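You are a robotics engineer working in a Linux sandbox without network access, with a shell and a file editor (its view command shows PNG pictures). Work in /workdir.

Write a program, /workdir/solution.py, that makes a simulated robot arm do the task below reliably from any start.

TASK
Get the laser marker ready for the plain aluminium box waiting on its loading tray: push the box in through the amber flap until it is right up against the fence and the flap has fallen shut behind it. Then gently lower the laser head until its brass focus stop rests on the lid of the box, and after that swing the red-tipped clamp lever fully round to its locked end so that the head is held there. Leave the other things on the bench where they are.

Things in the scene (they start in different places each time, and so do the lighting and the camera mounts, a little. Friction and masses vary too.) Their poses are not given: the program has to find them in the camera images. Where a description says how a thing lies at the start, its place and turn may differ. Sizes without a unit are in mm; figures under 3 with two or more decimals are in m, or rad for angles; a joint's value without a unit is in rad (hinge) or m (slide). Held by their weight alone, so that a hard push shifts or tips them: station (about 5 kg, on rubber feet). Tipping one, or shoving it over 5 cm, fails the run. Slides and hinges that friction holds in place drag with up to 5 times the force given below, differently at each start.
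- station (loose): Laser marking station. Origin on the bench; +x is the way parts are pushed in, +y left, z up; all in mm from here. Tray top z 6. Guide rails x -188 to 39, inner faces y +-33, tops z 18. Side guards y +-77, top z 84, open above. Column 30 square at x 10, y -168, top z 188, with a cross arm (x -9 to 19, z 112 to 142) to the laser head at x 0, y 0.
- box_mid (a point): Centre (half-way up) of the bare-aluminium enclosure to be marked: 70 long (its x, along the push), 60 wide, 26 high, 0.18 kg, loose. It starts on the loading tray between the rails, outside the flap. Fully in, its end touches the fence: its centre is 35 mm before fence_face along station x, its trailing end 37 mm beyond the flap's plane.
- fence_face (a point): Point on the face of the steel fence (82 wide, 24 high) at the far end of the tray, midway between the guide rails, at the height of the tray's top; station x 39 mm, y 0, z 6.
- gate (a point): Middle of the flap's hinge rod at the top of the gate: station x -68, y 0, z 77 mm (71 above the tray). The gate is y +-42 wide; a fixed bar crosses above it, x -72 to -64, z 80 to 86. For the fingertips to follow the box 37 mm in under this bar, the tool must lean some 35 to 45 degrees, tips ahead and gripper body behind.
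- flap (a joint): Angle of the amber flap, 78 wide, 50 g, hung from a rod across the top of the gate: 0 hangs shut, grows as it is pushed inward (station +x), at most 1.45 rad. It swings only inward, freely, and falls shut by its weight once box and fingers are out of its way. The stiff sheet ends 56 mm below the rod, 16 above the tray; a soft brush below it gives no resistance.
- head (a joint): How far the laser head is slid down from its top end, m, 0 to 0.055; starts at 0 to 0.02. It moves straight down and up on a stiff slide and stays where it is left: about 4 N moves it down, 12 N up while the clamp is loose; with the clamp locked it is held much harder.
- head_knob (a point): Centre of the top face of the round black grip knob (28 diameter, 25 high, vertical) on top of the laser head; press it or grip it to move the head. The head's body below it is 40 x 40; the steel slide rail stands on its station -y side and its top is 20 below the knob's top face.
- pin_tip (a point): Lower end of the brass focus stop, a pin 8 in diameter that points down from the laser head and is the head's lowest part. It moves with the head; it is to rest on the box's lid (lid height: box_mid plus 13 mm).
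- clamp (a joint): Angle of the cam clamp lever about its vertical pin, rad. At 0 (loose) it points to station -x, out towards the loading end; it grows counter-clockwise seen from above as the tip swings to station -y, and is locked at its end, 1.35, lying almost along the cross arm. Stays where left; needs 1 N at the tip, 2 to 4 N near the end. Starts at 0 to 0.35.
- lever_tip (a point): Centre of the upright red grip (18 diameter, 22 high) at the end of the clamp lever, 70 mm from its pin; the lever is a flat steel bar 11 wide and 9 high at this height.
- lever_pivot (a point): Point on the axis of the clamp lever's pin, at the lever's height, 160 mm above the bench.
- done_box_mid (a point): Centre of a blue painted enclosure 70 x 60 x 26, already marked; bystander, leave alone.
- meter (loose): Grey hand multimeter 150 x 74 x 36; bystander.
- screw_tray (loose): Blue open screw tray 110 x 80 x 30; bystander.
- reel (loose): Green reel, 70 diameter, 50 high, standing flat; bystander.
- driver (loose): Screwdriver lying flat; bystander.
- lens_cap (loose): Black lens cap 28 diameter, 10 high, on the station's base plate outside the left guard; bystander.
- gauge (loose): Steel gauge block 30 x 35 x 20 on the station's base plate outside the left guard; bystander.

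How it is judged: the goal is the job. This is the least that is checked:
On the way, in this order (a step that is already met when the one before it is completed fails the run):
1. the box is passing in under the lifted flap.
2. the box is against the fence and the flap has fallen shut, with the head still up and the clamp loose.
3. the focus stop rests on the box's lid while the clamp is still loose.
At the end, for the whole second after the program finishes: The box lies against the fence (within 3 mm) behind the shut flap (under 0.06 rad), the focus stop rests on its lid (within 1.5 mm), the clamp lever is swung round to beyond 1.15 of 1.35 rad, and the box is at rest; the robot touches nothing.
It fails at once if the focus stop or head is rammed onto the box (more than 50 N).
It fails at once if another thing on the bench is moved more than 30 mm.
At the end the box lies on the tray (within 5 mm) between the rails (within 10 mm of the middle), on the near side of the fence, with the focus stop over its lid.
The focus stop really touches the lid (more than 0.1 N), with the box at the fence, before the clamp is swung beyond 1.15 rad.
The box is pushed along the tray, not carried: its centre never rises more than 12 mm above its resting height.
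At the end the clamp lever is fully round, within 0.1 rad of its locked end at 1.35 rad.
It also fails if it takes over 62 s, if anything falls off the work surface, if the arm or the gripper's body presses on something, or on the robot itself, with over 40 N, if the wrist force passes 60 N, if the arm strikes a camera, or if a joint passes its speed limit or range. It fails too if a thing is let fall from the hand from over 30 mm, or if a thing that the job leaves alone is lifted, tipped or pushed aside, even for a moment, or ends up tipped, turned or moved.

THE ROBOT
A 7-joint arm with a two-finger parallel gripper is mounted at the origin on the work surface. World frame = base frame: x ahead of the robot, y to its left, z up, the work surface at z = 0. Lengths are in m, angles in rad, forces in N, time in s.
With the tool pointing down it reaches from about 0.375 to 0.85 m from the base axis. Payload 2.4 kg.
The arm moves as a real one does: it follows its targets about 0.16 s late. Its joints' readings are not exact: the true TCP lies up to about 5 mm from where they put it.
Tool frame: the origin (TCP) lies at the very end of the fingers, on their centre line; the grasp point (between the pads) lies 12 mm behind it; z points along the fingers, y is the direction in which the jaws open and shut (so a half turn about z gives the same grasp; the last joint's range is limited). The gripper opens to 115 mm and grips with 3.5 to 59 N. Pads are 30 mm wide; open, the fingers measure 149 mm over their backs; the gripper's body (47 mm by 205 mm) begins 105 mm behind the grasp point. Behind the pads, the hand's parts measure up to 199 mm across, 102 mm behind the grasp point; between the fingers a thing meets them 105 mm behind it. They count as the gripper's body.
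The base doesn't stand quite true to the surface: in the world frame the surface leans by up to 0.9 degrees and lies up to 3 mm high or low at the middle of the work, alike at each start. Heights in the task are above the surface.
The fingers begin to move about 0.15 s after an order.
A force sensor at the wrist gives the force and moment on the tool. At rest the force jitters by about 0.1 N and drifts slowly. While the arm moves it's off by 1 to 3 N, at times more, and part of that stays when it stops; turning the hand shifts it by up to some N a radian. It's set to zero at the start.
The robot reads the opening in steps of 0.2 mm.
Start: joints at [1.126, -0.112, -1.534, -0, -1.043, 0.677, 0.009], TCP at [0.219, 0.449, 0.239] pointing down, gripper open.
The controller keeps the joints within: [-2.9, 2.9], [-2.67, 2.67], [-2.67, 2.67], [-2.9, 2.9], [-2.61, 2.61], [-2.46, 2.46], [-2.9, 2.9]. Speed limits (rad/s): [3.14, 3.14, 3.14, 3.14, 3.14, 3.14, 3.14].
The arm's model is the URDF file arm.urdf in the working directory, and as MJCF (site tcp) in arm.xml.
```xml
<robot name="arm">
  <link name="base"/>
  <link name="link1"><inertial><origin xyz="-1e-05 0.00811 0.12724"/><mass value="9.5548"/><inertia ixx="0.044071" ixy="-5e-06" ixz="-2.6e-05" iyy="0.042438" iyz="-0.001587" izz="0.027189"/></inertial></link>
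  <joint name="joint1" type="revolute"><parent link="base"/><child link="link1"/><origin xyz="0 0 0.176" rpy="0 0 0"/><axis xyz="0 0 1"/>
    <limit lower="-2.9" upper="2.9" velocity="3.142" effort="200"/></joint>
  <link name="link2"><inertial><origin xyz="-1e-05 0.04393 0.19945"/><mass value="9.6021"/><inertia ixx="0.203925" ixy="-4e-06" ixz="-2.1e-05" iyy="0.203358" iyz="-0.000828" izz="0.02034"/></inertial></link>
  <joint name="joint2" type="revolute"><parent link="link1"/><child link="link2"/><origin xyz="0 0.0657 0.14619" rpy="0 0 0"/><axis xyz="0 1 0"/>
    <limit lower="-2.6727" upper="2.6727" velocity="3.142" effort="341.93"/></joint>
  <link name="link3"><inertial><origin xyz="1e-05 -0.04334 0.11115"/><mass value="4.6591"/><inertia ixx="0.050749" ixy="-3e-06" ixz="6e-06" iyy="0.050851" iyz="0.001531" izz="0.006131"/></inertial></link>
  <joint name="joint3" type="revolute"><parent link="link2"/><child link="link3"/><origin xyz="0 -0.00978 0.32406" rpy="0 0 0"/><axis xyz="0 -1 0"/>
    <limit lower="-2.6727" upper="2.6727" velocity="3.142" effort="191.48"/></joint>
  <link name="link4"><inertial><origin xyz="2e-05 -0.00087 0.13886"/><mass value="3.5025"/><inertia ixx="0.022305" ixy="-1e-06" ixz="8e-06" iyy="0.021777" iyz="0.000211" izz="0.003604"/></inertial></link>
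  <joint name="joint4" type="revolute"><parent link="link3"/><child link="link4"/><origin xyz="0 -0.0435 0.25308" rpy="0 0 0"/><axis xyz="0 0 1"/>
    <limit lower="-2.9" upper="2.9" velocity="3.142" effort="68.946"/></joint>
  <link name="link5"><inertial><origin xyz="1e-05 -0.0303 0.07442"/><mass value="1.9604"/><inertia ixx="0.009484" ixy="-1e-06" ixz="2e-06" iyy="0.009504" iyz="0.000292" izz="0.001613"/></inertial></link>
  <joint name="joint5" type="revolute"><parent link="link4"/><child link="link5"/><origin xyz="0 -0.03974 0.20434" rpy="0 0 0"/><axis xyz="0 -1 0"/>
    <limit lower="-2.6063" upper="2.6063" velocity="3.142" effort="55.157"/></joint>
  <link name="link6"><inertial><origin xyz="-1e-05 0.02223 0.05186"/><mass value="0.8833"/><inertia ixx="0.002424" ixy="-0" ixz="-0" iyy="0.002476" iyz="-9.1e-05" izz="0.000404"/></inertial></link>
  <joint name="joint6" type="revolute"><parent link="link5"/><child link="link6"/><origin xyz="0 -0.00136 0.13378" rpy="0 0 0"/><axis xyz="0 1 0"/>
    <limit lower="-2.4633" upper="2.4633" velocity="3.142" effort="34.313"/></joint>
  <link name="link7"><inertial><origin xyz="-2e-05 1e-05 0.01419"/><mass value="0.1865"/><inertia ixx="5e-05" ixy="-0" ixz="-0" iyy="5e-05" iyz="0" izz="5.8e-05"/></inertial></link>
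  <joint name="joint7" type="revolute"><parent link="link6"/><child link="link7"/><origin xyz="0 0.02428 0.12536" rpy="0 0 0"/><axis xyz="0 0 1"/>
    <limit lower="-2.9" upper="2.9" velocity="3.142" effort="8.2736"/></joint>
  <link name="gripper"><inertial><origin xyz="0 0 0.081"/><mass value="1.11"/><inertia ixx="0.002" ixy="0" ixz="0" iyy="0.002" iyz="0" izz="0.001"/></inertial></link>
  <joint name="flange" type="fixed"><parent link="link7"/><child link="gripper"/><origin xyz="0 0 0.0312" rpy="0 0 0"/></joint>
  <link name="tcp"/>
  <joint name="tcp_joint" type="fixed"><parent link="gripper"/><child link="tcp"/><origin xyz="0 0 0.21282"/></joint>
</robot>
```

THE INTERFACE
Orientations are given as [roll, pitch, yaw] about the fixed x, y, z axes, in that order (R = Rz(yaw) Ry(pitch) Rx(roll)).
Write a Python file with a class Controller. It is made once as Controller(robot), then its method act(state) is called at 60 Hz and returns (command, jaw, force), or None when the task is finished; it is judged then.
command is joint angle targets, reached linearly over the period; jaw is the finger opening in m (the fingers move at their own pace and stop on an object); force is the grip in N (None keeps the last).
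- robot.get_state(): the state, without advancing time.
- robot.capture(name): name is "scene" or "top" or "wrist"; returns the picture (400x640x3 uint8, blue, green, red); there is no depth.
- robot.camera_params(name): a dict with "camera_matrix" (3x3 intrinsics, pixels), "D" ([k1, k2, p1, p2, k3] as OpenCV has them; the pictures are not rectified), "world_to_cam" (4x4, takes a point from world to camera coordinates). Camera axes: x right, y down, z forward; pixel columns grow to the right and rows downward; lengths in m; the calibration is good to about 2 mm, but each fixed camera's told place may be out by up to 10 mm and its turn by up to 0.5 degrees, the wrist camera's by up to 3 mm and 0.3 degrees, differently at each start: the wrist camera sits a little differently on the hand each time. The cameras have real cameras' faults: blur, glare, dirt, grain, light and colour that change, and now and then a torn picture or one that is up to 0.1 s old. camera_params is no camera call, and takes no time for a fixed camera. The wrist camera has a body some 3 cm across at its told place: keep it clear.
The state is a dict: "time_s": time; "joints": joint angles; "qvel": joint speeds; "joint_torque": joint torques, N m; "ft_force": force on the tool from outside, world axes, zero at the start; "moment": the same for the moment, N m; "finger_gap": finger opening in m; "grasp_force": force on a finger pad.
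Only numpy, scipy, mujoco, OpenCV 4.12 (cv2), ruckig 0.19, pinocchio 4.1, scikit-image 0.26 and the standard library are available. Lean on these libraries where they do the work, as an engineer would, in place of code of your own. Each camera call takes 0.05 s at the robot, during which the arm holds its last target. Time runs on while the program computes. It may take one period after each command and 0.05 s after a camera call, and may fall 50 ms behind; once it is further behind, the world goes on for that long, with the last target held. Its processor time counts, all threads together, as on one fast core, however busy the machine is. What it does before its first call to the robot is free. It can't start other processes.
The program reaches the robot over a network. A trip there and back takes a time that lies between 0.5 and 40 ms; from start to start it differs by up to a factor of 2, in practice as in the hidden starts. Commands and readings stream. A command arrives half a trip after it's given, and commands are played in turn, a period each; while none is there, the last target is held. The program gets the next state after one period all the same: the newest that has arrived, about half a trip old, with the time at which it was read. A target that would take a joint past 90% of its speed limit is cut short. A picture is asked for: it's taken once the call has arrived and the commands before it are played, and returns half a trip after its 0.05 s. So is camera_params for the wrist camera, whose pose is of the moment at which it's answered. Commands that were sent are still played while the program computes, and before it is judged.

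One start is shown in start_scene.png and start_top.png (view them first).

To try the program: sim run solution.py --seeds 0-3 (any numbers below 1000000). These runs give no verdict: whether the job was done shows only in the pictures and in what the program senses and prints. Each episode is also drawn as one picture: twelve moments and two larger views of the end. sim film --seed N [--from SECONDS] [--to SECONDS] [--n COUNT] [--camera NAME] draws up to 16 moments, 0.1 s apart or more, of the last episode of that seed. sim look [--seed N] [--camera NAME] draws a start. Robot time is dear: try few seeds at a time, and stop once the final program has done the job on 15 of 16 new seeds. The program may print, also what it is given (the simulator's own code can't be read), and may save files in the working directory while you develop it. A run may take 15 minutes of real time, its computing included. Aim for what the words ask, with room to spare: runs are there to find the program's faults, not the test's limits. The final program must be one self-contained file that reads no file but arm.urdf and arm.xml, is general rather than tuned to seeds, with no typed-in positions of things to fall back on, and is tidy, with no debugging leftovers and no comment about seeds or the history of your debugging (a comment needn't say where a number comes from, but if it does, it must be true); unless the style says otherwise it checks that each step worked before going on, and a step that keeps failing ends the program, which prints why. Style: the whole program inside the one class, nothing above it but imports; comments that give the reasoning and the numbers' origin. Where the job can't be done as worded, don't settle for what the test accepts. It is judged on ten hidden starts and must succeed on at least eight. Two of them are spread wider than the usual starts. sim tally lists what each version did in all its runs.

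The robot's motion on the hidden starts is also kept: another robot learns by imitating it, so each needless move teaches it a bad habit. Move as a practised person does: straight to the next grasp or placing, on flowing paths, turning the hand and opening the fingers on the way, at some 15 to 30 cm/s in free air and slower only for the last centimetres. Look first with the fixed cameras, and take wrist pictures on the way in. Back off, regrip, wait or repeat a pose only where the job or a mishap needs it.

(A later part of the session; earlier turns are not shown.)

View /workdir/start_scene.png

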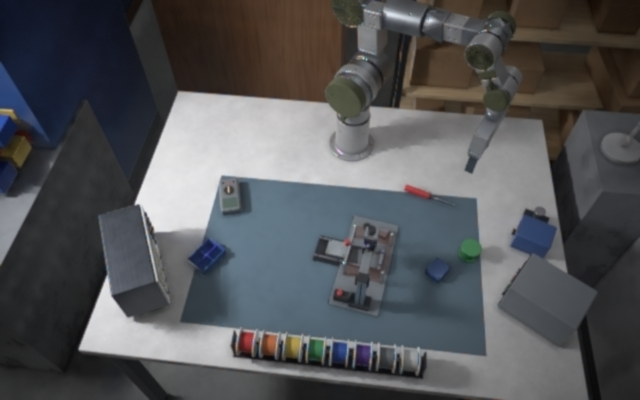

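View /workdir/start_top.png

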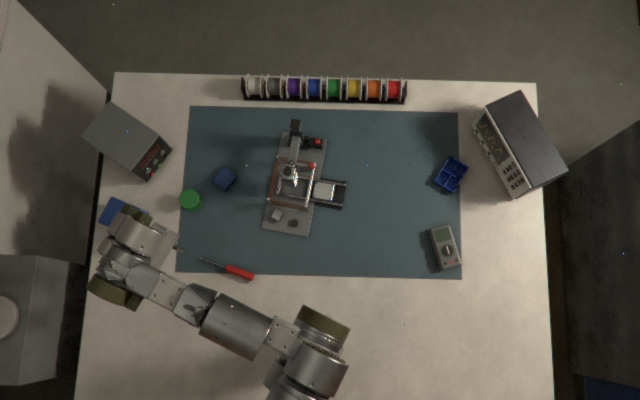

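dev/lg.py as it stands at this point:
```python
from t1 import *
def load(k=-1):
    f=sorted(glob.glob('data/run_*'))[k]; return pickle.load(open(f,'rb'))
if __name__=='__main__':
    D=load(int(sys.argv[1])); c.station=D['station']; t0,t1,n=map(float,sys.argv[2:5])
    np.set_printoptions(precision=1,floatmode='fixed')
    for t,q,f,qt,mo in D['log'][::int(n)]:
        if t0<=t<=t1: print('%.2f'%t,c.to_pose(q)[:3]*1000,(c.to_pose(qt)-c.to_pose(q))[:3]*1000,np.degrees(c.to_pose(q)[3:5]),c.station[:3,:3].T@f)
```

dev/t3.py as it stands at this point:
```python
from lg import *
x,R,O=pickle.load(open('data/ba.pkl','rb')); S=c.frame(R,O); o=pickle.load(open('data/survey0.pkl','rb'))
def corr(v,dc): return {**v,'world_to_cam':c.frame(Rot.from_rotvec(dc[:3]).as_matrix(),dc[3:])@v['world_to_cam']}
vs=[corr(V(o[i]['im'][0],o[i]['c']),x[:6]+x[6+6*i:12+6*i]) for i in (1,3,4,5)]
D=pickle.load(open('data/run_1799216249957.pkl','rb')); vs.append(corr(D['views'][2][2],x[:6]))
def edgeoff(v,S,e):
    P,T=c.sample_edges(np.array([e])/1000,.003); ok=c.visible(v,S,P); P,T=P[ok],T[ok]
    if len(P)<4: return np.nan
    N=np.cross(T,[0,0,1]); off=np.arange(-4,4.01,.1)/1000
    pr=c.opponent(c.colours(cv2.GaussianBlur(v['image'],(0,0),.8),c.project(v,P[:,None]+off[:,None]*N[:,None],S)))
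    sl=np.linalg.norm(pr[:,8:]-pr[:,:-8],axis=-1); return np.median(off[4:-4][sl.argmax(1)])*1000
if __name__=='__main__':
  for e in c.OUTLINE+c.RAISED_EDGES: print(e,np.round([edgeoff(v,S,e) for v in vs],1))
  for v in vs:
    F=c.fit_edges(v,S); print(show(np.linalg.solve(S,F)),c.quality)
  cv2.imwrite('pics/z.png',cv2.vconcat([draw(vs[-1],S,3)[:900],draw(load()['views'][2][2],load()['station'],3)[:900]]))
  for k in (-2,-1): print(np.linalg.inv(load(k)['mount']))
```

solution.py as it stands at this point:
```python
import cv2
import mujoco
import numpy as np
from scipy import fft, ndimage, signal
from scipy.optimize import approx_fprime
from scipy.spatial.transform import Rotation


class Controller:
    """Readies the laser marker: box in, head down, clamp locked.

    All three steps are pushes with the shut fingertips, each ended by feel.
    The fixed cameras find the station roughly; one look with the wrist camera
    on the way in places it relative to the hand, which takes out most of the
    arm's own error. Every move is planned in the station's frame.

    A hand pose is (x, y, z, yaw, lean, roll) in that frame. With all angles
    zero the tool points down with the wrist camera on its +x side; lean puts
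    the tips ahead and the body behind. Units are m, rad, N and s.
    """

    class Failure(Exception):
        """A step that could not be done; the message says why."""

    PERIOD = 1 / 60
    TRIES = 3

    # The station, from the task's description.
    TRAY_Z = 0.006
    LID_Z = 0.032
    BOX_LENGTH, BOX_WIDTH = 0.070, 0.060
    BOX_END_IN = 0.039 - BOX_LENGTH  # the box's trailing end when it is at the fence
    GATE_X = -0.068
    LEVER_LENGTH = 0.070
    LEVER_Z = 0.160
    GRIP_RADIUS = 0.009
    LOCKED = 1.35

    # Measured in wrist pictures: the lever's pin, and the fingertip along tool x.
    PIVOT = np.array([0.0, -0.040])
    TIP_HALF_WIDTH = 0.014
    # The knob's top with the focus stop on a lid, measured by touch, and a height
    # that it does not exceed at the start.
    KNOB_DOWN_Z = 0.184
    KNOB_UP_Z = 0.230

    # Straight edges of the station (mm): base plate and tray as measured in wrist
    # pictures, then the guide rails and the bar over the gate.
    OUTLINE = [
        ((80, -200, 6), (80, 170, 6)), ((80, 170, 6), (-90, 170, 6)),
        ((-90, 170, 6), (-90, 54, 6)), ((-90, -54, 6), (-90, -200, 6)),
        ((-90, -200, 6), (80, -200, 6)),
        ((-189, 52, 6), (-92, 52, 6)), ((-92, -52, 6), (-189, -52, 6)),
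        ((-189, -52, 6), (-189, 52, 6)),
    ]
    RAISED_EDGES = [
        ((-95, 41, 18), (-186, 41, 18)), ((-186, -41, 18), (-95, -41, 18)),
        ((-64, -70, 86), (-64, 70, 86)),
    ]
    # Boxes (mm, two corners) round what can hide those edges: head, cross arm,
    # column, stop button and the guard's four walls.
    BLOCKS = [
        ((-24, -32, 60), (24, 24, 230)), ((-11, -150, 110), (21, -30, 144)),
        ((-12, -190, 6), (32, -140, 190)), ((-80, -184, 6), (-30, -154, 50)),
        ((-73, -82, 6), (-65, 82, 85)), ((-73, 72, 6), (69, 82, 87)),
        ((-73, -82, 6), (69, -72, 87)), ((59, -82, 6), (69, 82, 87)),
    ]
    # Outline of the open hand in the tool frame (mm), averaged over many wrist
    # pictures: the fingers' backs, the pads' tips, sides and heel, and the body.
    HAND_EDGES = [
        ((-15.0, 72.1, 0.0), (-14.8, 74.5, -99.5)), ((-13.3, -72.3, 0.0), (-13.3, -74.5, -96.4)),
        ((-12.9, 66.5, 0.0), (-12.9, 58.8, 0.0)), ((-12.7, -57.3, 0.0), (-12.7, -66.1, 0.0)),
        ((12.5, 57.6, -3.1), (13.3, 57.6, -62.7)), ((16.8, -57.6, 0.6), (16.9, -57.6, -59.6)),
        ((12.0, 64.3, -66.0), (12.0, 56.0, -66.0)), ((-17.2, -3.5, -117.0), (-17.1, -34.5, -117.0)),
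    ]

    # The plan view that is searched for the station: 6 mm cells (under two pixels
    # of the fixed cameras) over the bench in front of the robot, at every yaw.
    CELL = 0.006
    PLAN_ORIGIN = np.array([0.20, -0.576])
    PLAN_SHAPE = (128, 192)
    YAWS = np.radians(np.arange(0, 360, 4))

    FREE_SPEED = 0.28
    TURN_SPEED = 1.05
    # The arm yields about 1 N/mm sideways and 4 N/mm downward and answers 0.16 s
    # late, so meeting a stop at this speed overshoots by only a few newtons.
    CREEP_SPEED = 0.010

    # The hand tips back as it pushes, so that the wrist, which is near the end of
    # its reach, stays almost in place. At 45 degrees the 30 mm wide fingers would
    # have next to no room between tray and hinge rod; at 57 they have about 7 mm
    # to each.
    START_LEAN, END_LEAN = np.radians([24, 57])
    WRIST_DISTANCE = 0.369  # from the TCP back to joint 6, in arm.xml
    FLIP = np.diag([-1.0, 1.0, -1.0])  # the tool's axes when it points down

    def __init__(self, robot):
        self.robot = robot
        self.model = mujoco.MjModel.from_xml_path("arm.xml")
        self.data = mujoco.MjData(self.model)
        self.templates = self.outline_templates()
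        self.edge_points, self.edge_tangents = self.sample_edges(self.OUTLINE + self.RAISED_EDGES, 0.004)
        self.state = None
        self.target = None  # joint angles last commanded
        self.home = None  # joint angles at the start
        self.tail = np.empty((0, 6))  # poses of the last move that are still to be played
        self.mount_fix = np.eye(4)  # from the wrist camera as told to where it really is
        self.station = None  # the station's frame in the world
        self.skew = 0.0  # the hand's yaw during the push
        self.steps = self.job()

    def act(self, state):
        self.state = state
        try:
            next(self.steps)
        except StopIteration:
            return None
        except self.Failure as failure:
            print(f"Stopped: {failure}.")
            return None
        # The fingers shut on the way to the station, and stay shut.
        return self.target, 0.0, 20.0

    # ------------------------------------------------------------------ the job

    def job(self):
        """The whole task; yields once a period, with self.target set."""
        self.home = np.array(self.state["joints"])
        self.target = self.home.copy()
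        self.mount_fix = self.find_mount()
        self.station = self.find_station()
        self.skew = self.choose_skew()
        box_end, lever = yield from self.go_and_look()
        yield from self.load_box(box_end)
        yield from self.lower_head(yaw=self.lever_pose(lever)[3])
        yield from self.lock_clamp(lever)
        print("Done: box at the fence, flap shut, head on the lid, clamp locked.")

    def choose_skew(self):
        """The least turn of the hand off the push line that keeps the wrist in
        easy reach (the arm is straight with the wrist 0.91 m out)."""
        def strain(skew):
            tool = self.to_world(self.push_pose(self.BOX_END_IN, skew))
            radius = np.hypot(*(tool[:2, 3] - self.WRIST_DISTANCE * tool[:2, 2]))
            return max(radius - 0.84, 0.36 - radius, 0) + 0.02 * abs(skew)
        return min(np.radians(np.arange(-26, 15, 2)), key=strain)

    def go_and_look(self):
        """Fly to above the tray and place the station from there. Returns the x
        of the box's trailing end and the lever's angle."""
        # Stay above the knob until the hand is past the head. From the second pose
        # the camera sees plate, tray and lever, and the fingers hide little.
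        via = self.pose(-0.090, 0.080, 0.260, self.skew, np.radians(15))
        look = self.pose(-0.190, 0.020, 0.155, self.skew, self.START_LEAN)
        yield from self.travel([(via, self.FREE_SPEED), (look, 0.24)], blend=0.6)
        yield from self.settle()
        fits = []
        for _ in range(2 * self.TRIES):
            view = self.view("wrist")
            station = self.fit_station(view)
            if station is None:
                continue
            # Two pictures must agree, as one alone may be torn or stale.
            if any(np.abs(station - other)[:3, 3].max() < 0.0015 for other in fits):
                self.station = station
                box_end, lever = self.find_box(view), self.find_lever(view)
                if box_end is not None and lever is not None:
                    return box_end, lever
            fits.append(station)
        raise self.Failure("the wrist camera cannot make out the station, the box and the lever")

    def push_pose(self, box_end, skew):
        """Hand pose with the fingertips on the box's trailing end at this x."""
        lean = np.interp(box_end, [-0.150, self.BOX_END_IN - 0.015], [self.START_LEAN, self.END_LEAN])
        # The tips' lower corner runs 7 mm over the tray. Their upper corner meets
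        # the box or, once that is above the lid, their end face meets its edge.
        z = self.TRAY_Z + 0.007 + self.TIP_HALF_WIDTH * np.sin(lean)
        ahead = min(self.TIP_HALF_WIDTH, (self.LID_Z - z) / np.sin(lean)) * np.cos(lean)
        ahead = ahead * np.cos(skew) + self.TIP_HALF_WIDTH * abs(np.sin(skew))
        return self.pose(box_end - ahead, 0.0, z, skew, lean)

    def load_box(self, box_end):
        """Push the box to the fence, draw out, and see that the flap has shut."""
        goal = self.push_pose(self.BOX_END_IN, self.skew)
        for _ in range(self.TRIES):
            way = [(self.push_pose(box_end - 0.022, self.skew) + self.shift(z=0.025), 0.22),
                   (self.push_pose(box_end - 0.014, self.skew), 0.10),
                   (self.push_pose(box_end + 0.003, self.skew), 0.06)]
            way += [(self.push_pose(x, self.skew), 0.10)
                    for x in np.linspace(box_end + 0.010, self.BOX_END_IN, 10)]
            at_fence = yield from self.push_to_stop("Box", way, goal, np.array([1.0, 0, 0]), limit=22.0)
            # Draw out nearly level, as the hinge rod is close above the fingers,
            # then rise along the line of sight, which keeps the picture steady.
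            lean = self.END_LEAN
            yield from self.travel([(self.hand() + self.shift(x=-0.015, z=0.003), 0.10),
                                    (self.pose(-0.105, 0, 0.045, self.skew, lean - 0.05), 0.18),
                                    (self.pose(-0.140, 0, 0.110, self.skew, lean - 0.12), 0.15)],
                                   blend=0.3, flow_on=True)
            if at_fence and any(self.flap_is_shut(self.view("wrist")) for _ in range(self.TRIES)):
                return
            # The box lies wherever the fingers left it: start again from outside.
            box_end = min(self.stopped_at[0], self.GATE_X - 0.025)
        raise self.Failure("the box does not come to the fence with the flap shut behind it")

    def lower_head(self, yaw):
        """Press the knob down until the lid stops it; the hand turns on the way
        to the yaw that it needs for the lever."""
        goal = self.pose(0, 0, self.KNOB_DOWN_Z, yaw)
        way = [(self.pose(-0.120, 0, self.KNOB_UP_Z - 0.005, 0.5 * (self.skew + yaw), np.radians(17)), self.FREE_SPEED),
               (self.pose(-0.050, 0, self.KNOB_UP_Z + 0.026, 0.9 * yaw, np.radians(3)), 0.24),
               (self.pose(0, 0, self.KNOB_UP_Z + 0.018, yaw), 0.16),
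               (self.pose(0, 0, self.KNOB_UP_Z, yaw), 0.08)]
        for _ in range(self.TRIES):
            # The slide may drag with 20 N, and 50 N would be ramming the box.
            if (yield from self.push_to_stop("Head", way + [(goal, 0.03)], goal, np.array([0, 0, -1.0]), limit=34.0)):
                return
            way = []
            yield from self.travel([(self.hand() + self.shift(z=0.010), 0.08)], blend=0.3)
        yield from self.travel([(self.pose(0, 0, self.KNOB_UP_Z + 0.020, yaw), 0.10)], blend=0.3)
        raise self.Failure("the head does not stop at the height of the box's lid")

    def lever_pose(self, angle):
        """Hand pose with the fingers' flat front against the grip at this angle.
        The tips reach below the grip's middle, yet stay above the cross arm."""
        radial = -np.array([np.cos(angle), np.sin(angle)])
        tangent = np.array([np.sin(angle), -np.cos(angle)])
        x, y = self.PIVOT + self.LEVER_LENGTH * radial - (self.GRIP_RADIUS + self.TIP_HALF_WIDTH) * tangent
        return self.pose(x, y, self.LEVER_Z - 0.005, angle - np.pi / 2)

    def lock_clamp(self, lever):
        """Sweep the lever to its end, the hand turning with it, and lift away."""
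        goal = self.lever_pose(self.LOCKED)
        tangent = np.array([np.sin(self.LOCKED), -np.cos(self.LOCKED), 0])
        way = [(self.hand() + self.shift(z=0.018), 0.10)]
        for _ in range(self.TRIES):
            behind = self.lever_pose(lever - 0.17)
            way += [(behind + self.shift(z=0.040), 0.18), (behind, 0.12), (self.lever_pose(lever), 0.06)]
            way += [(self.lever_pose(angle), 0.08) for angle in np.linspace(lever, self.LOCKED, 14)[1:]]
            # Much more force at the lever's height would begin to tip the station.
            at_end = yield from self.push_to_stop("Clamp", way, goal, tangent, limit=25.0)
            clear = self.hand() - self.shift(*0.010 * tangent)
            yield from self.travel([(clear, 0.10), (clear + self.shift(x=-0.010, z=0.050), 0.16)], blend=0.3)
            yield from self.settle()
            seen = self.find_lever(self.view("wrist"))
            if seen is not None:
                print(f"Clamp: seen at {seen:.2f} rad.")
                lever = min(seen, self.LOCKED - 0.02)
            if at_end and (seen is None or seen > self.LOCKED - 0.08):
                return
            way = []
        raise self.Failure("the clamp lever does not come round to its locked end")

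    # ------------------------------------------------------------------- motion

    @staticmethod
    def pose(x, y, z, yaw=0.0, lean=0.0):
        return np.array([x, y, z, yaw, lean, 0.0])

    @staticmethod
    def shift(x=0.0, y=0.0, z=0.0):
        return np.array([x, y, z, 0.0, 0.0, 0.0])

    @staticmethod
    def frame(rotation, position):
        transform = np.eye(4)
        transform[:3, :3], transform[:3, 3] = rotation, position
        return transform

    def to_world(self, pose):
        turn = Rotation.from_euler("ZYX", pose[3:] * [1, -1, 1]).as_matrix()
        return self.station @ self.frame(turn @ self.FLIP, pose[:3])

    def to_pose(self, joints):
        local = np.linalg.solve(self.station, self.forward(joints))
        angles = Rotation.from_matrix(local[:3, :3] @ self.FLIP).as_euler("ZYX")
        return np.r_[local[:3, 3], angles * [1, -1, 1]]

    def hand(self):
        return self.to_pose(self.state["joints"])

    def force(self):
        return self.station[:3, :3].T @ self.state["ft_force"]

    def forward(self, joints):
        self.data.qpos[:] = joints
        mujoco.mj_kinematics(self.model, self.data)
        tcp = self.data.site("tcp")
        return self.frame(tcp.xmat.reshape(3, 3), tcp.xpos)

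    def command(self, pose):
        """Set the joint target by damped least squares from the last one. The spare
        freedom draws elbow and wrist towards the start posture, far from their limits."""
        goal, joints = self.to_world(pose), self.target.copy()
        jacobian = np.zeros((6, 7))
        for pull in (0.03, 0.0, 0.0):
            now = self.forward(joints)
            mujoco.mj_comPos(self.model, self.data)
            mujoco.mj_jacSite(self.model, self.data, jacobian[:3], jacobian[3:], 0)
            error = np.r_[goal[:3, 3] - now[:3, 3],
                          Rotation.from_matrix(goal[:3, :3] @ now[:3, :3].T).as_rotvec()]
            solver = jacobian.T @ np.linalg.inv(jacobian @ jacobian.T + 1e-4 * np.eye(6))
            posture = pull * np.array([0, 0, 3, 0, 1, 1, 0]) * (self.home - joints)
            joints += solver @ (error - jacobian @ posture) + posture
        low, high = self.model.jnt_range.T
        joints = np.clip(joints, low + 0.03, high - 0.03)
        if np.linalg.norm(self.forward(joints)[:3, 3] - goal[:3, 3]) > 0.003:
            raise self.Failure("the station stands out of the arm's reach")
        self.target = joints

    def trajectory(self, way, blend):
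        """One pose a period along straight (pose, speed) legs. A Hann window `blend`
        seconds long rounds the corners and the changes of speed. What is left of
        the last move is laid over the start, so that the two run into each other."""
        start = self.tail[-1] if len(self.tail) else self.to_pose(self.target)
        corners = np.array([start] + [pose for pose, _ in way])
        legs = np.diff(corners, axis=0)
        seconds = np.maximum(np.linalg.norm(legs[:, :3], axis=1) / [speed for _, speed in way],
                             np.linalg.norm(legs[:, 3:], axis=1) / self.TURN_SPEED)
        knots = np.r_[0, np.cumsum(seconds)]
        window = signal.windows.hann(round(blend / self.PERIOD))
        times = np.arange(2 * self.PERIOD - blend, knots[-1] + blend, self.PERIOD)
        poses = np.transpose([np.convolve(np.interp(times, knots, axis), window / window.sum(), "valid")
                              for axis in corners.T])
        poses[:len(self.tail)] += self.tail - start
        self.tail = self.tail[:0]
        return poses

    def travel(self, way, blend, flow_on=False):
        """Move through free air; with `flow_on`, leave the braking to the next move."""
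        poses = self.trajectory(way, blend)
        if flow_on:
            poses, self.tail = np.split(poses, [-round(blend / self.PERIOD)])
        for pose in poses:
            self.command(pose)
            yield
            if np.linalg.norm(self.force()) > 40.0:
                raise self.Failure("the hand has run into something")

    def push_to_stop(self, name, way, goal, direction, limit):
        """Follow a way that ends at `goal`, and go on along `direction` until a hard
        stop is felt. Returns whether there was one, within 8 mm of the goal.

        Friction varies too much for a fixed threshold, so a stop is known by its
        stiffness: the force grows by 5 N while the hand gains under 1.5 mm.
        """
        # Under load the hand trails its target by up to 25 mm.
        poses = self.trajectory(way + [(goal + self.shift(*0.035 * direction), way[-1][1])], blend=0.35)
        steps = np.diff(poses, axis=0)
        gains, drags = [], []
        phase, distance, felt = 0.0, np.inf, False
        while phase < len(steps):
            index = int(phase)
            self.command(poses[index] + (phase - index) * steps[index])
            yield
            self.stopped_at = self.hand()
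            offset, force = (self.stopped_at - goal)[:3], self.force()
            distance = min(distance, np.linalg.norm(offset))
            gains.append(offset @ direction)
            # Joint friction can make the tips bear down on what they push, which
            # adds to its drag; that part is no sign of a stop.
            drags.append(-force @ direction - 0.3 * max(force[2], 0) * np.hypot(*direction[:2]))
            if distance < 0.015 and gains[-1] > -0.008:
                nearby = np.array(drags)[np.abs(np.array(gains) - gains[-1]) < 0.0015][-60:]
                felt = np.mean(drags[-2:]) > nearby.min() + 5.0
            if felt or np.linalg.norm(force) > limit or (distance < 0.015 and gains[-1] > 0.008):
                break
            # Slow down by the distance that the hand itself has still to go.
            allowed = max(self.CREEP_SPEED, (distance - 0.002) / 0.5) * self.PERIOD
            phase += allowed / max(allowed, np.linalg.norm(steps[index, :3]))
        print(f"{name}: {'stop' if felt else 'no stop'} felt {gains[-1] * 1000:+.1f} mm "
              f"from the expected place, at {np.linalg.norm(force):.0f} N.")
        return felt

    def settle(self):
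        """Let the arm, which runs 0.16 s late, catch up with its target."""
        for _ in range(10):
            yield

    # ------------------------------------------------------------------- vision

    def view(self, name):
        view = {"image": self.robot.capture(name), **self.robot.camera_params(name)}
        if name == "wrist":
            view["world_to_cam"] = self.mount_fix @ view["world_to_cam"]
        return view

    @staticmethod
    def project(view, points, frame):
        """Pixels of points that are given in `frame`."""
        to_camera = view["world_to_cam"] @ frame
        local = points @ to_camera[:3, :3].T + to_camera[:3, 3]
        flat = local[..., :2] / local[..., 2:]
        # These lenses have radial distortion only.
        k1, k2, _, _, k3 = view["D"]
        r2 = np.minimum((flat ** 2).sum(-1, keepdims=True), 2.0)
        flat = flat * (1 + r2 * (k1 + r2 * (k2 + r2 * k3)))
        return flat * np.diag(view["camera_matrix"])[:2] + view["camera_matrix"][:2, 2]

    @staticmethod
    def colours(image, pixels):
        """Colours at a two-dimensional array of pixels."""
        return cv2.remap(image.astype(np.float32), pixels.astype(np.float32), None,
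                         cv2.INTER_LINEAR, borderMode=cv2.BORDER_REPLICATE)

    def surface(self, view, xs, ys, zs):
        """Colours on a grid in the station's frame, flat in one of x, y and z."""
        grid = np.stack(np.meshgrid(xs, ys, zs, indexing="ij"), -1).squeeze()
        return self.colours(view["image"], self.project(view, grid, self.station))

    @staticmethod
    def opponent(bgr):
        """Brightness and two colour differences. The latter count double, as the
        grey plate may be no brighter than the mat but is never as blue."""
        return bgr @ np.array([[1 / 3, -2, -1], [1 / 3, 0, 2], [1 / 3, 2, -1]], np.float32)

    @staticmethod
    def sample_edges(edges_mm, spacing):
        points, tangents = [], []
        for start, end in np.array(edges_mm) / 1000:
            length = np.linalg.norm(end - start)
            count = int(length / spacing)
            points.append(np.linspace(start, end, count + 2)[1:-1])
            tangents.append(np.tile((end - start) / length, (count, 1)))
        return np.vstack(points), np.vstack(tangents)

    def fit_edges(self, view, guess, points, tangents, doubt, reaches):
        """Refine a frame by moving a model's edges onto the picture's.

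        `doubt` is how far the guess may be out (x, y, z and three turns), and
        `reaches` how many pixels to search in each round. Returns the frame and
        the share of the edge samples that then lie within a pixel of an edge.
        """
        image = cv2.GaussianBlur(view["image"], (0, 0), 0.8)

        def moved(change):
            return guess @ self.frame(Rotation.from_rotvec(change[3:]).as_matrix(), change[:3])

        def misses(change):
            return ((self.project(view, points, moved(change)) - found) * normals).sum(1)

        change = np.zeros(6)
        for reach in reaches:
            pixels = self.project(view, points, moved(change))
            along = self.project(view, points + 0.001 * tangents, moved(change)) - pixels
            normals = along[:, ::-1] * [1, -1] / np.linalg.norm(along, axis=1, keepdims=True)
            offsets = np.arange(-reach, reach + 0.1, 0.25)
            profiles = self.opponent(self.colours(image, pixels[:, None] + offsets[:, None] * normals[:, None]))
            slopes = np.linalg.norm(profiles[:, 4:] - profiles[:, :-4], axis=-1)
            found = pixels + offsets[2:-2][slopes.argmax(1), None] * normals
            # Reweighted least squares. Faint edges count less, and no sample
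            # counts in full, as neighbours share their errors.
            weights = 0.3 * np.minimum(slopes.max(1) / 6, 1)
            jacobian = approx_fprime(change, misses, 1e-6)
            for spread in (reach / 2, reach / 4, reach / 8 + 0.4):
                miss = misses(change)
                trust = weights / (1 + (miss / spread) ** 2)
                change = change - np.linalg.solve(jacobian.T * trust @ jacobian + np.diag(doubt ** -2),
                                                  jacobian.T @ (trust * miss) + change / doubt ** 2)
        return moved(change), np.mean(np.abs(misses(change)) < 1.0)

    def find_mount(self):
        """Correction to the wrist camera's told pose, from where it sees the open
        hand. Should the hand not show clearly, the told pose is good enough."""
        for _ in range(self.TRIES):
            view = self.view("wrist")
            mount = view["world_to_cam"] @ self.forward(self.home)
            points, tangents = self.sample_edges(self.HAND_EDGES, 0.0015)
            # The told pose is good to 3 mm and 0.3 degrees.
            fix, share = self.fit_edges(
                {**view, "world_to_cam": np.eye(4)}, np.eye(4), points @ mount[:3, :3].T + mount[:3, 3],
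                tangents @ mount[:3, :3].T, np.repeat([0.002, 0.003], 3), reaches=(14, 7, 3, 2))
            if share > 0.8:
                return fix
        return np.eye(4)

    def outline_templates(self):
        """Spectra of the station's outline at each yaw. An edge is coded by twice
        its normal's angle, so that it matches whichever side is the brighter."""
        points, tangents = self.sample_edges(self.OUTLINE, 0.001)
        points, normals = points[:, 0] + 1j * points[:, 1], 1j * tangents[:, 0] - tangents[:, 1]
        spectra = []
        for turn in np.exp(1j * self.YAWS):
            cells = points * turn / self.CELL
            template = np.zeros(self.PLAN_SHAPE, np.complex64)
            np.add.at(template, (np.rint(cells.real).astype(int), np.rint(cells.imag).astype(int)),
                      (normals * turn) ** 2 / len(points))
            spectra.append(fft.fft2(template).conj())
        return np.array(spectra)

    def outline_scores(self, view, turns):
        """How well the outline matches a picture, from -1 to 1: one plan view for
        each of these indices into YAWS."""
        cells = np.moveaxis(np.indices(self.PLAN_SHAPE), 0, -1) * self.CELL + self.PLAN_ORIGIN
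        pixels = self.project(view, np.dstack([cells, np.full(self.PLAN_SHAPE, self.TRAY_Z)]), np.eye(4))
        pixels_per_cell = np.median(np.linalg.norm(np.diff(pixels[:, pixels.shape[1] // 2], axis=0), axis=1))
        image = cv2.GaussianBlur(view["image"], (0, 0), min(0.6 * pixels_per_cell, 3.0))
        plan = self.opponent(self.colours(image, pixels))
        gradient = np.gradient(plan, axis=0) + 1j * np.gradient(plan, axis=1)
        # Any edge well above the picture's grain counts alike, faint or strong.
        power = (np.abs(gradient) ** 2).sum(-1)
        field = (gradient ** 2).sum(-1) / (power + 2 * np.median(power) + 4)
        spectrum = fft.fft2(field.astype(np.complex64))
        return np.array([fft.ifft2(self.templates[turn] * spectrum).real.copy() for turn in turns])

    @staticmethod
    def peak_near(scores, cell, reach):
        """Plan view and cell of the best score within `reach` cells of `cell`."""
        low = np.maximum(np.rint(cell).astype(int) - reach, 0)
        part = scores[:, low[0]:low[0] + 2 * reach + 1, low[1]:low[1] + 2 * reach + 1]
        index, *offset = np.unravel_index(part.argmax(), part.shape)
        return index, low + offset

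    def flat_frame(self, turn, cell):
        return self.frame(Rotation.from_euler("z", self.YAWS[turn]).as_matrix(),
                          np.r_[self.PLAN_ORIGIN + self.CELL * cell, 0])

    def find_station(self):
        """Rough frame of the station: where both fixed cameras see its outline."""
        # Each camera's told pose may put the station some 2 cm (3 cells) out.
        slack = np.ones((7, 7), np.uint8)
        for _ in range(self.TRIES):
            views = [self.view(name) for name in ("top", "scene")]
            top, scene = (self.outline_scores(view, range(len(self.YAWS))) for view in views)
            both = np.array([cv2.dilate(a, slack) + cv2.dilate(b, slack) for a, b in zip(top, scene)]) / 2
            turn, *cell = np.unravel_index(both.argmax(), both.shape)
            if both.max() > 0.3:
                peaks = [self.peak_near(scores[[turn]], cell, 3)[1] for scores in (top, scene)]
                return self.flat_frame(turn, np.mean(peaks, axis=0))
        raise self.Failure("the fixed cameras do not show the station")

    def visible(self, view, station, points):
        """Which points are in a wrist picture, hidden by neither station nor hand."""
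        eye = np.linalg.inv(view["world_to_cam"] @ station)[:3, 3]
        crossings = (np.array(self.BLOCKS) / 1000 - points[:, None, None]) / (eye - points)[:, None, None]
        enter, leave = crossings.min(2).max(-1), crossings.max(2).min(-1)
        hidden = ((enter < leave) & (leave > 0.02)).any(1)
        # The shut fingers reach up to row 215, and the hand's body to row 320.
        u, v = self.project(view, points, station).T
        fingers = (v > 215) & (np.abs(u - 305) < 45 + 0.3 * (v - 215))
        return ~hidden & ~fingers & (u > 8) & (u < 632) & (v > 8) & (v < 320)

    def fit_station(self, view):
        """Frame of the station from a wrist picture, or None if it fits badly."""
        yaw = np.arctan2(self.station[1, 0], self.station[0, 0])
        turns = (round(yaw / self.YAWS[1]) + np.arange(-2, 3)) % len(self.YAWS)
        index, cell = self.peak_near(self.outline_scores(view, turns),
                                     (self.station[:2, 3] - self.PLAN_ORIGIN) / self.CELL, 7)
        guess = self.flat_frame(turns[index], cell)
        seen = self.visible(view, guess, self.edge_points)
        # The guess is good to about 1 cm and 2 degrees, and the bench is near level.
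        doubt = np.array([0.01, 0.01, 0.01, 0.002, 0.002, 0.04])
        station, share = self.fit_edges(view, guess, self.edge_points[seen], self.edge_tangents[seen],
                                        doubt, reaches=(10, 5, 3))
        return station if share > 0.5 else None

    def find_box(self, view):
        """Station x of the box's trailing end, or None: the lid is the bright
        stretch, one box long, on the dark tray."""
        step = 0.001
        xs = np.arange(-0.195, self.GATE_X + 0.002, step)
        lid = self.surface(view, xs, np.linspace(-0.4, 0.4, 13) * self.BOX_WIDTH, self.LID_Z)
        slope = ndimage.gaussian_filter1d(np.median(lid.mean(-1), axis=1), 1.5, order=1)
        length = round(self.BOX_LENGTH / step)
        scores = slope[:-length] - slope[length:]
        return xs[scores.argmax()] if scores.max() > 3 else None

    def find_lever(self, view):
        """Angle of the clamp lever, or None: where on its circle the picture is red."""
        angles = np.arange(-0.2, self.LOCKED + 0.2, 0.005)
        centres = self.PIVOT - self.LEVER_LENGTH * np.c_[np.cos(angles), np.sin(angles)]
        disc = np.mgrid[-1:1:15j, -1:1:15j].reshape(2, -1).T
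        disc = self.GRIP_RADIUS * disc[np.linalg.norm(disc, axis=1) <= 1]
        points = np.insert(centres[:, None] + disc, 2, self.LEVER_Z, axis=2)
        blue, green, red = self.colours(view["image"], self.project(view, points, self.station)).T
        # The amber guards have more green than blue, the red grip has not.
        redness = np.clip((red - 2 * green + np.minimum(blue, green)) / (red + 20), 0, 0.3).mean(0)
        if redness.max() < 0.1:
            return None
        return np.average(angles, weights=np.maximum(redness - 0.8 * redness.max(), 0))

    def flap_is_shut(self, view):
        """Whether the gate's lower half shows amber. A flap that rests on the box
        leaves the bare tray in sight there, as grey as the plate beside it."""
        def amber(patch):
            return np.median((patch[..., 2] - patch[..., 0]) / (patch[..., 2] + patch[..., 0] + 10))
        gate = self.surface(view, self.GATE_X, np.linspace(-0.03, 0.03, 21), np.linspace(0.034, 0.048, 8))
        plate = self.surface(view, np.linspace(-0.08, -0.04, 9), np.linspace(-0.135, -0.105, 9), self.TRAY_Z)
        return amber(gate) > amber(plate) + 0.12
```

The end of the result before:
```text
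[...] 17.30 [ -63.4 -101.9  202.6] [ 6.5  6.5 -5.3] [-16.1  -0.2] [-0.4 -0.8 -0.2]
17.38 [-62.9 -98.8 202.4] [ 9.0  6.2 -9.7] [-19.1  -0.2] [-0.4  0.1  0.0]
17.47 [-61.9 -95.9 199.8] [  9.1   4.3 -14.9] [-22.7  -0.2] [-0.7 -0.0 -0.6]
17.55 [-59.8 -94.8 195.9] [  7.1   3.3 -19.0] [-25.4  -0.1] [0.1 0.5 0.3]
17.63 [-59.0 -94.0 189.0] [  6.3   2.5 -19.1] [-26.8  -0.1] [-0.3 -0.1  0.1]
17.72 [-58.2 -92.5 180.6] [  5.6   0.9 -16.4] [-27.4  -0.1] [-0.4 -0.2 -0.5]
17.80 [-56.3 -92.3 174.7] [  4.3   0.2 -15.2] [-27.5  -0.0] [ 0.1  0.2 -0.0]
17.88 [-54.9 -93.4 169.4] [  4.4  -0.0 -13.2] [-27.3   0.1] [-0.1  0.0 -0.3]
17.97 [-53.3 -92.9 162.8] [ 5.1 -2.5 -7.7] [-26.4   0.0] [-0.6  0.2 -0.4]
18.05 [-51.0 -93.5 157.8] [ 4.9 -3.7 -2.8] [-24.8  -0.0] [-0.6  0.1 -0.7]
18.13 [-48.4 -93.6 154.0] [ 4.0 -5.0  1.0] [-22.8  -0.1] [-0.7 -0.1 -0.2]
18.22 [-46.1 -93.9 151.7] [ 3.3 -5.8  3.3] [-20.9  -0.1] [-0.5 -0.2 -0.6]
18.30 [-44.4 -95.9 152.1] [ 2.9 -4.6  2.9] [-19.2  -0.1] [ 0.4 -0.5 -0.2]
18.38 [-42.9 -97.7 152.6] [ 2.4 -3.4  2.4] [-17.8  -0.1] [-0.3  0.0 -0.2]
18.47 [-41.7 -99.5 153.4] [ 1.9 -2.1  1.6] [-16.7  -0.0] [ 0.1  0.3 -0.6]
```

```bash
cd /workdir; python - <<'E'
s=open('solution.py').read()
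s=s.replace("np.array(drags)[np.abs(np.array(gains) - gains[-1]) < 0.0015][-60:]","np.array(drags[-60:])[np.abs(np.array(gains[-60:]) - gains[-1]) < 0.0015]")
a=s.index('    def fit_edges('); b=s.index('    def find_mount')
s=s[:a]+'''    def moved(self, frame, change):
        """A frame after a small change: x, y, z and three turns, along its own axes."""
        return frame @ self.frame(Rotation.from_rotvec(change[3:]).as_matrix(), change[:3])

    def across_edges(self, view, frame, edges, reach):
        """Look `reach` pixels to both sides of each sample of a model's edges.

        Returns the offsets looked at (pixels), each sample's colour slope there,
        and by how many pixels a change of the frame moves each across its edge.
        """
        points, tangents = edges
        pixels = self.project(view, points, frame)
        along = self.project(view, points + 0.001 * tangents, frame) - pixels
        normals = along[:, ::-1] * [1, -1] / np.linalg.norm(along, axis=1, keepdims=True)
        offsets = np.arange(-reach - 0.5, reach + 0.6, 0.25)
        image = cv2.GaussianBlur(view["image"], (0, 0), 0.8)
        profiles = self.opponent(self.colours(image, pixels[:, None] + offsets[:, None] * normals[:, None]))
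        slopes = np.linalg.norm(profiles[:, 4:] - profiles[:, :-4], axis=-1)
        jacobian = approx_fprime(
            np.zeros(6), lambda change: (self.project(view, points, self.moved(frame, change)) * normals).sum(1), 1e-6)
        return offsets[2:-2], slopes, jacobian

    def search_edges(self, view, guess, edges, changes):
        """Of these changes to a frame, make the one that puts most of the model's
        edge samples on an edge. All clear edges count about alike, so that the
        bright box cannot draw the rails' edges to itself."""
        offsets, slopes, jacobian = self.across_edges(view, guess, edges, reach=24)
        crests = (slopes == ndimage.maximum_filter1d(slopes, 9)) * slopes / (slopes + np.median(slopes) + 1)
        votes = ndimage.gaussian_filter1d(crests, 5.0).astype(np.float32)
        columns = (jacobian.astype(np.float32) @ changes.T.astype(np.float32) - offsets[0]) * 4 + 0.5
        scores = sum(row.take(column, mode="clip") for row, column in zip(votes, columns.astype(int)))
        return self.moved(guess, changes[scores.argmax()])

    def fit_edges(self, view, guess, edges, doubt, reaches):
        """Refine a frame by moving a model's edges onto the picture's.

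        `doubt` is how far the guess may be out, and `reaches` how many pixels to
        search in each round. Returns the frame and the share of the edge samples
        that then lie within a pixel of an edge.
        """
        change = np.zeros(6)
        for reach in reaches:
            offsets, slopes, jacobian = self.across_edges(view, self.moved(guess, change), edges, reach)
            misses = found = offsets[slopes.argmax(1)]
            # Reweighted least squares. Faint edges count less, and no sample
            # counts in full, as neighbours share their errors.
            weights = 0.3 * np.minimum(slopes.max(1) / 6, 1)
            for spread in (reach / 2, reach / 4, reach / 8 + 0.4):
                trusted = jacobian.T * weights / (1 + (misses / spread) ** 2)
                step = np.linalg.solve(trusted @ jacobian + np.diag(doubt ** -2), trusted @ found - change / doubt ** 2)
                misses = found - jacobian @ step
            change = change + step
        return self.moved(guess, change), np.mean(np.abs(misses) < 1.0)

'''+s[b:]
s=s.replace('''            fix, share = self.fit_edges(
                {**view, "world_to_cam": np.eye(4)}, np.eye(4), points @ mount[:3, :3].T + mount[:3, 3],
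                tangents @ mount[:3, :3].T, np.repeat([0.002, 0.003], 3), reaches=(14, 7, 3, 2))
''','''            fix, share = self.fit_edges({**view, "world_to_cam": np.eye(4)}, np.eye(4), edges,
                                        doubt=np.repeat([0.002, 0.003], 3), reaches=(14, 7, 3, 2))
''').replace('''HAND_EDGES, 0.0015)
''','''HAND_EDGES, 0.0015)
            edges = points @ mount[:3, :3].T + mount[:3, 3], tangents @ mount[:3, :3].T
''')
a=s.index('        # The guess is good to about 1 cm'); b=s.index('    def find_box')
s=s[:a]+'''        points, tangents = self.edge_points[seen], self.edge_tangents[seen]
        guess = self.search_edges(view, guess, (points[::2], tangents[::2]), self.nudges)
        # The bench is near level, and one picture tells little of its tilt.
        doubt = np.array([0.003, 0.003, 0.003, 0.002, 0.002, 0.01])
        station, share = self.fit_edges(view, guess, (points, tangents), doubt, reaches=(3, 2))
        return station if share > 0.5 else None

'''+s[b:]
s=s.replace('''        self.state = None
''','''        # Changes to try on a frame from the plan view: out to 9 mm, and 3 degrees of yaw.
        self.nudges = np.mgrid[-0.009:0.009:10j, -0.009:0.009:10j, -0.009:0.009:7j,
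                               0:1, 0:1, -0.052:0.052:11j].reshape(6, -1).T
        self.state = None
''')
s=s.replace('''        ((-64, -70, 86), (-64, 70, 86)),
''','''        ((-170, 33, 18), (-186, 33, 18)), ((-186, -33, 18), (-170, -33, 18)),
        ((-40, 33, 18), (30, 33, 18)), ((-40, -33, 18), (30, -33, 18)),
        ((-40, 41, 18), (30, 41, 18)), ((-40, -41, 18), (30, -41, 18)),
        ((-64, -70, 86), (-64, 70, 86)),
        ((-58, 78, 84), (20, 78, 84)), ((-58, -78, 84), (-35, -78, 84)),
        ((-68, 71, 6), (-68, 48, 6)), ((-68, -71, 6), (-68, -48, 6)),
        ((-68, -33, 22), (-68, 33, 22)),
        ((-78, -157, 6), (-78, -181, 6)), ((-35, -182, 42), (-76, -182, 42)),
''')
open('solution.py','w').write(s)
E
cat > dev/t6.py <<'E'
from lg import *
def looks():
    out=[]
    for f in sorted(glob.glob('data/run_*')):
        D=pickle.load(open(f,'rb')); w=[v for v in D['views'] if v[0]=='wrist' and v[3] is not None]
        if w: out.append((w[0][2],w[0][3],D))
    return out
_f=c.fit_edges
def fe(*a,**k):
    r=_f(*a,**k); c.share=r[1]; return r
c.fit_edges=fe
def edgeoff(v,S,e):
    P,T=c.sample_edges([e],.002); ok=c.visible(v,S,P)
    if ok.sum()<3: return np.nan
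    P,T=P[ok],T[ok]; N=np.cross(T,[0,0,1]); off=np.arange(-3,3.01,.1)/1000
    pr=c.opponent(c.colours(cv2.GaussianBlur(v['image'],(0,0),.8),c.project(v,P[:,None]+off[:,None]*N[:,None],S)))
    sl=np.linalg.norm(pr[:,8:]-pr[:,:-8],axis=-1); return np.median(off[4:-4][sl.argmax(1)])*1000
if __name__=='__main__':
    L=looks(); Ss=[]
    for v,S0,D in L:
        c.station=S0; t=time.process_time(); S=c.fit_station(v); print(show(S),round(c.share,2),round(time.process_time()-t,3)); Ss.append(S)
    for e in c.OUTLINE+c.RAISED_EDGES: print('%40s'%str(e),np.round([edgeoff(l[0],S,e) for l,S in zip(L,Ss)],1))
    cv2.imwrite('pics/z.png',cv2.vconcat([draw(L[k][0],Ss[k],3)[:800,400:1750] for k in (-3,-1)]))
E
python dev/t6.py
```

View /workdir/pics/z.png

```text
(array([535.2,  90.6,   0.4]), array([ 0.03,  0.06, 71.86])) 0.79 0.3
(array([498. , 186.9,   1.4]), array([  0.01,  -0.01, 106.51])) 0.9 0.114
(array([546.2, -42.2,   1.4]), array([-0.01,  0.04, 74.13])) 0.87 0.112
(array([587.9, -35.8,  -0.2]), array([-0.  ,  0.05, 74.41])) 0.87 0.111
(array([608.6, -24.7,  -0. ]), array([ 0.04,  0.03, 92.75])) 0.86 0.111
           ((80, -200, 6), (80, 170, 6)) [nan nan nan 0.1 nan]
           ((80, 170, 6), (-90, 170, 6)) [-0.2  0.1 -0.1 -0.1  0. ]
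           ((-90, 170, 6), (-90, 54, 6)) [ 0.4 -0.5  0.3  0.3  0.4]
         ((-90, -54, 6), (-90, -200, 6)) [ 0.7 -0.1  0.3  0.3  0.5]
         ((-90, -200, 6), (80, -200, 6)) [-2.5 -1.8 -2.4 -2.2 -2.6]
           ((-189, 52, 6), (-92, 52, 6)) [-0.9  0.8  0.5  0.6  0.5]
         ((-92, -52, 6), (-189, -52, 6)) [0.1 0.2 0.8 0.5 0.6]
         ((-189, -52, 6), (-189, 52, 6)) [ 0.8 -0.1  0.8  2.1  1. ]
         ((-95, 41, 18), (-186, 41, 18)) [-0.2  0.2 -0.3  0.  -0.7]
       ((-186, -41, 18), (-95, -41, 18)) [ 0.3  0.4  0.2 -0.1 -0.2]
        ((-170, 33, 18), (-186, 33, 18)) [nan nan nan nan nan]
      ((-186, -33, 18), (-170, -33, 18)) [ 0.3  nan -0.3  nan  0.3]
           ((-40, 33, 18), (30, 33, 18)) [-0.4  0.6 -1.2 -0.2  0.1]
         ((-40, -33, 18), (30, -33, 18)) [-0.1 -0.5  0.   0.8  0.3]
           ((-40, 41, 18), (30, 41, 18)) [ 0.5 -0.1  0.   1.   0.4]
         ((-40, -41, 18), (30, -41, 18)) [-0.8 -0.3 -0.8 -1.  -0.7]
         ((-64, -70, 86), (-64, 70, 86)) [ 1.1 -0.1  0.6  0.9  0.5]
           ((-58, 78, 84), (20, 78, 84)) [ 0.1 -0.3 -0.3 -0.1  0.1]
        ((-58, -78, 84), (-35, -78, 84)) [1.  1.3 0.5 1.2 0.8]
            ((-68, 71, 6), (-68, 48, 6)) [nan nan nan nan nan]
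          ((-68, -71, 6), (-68, -48, 6)) [nan nan nan nan nan]
         ((-68, -33, 22), (-68, 33, 22)) [nan nan nan nan nan]
        ((-78, -157, 6), (-78, -181, 6)) [ 0.1  nan -0.2 -0.1 -0.3]
      ((-35, -182, 42), (-76, -182, 42)) [nan nan nan nan nan]
```

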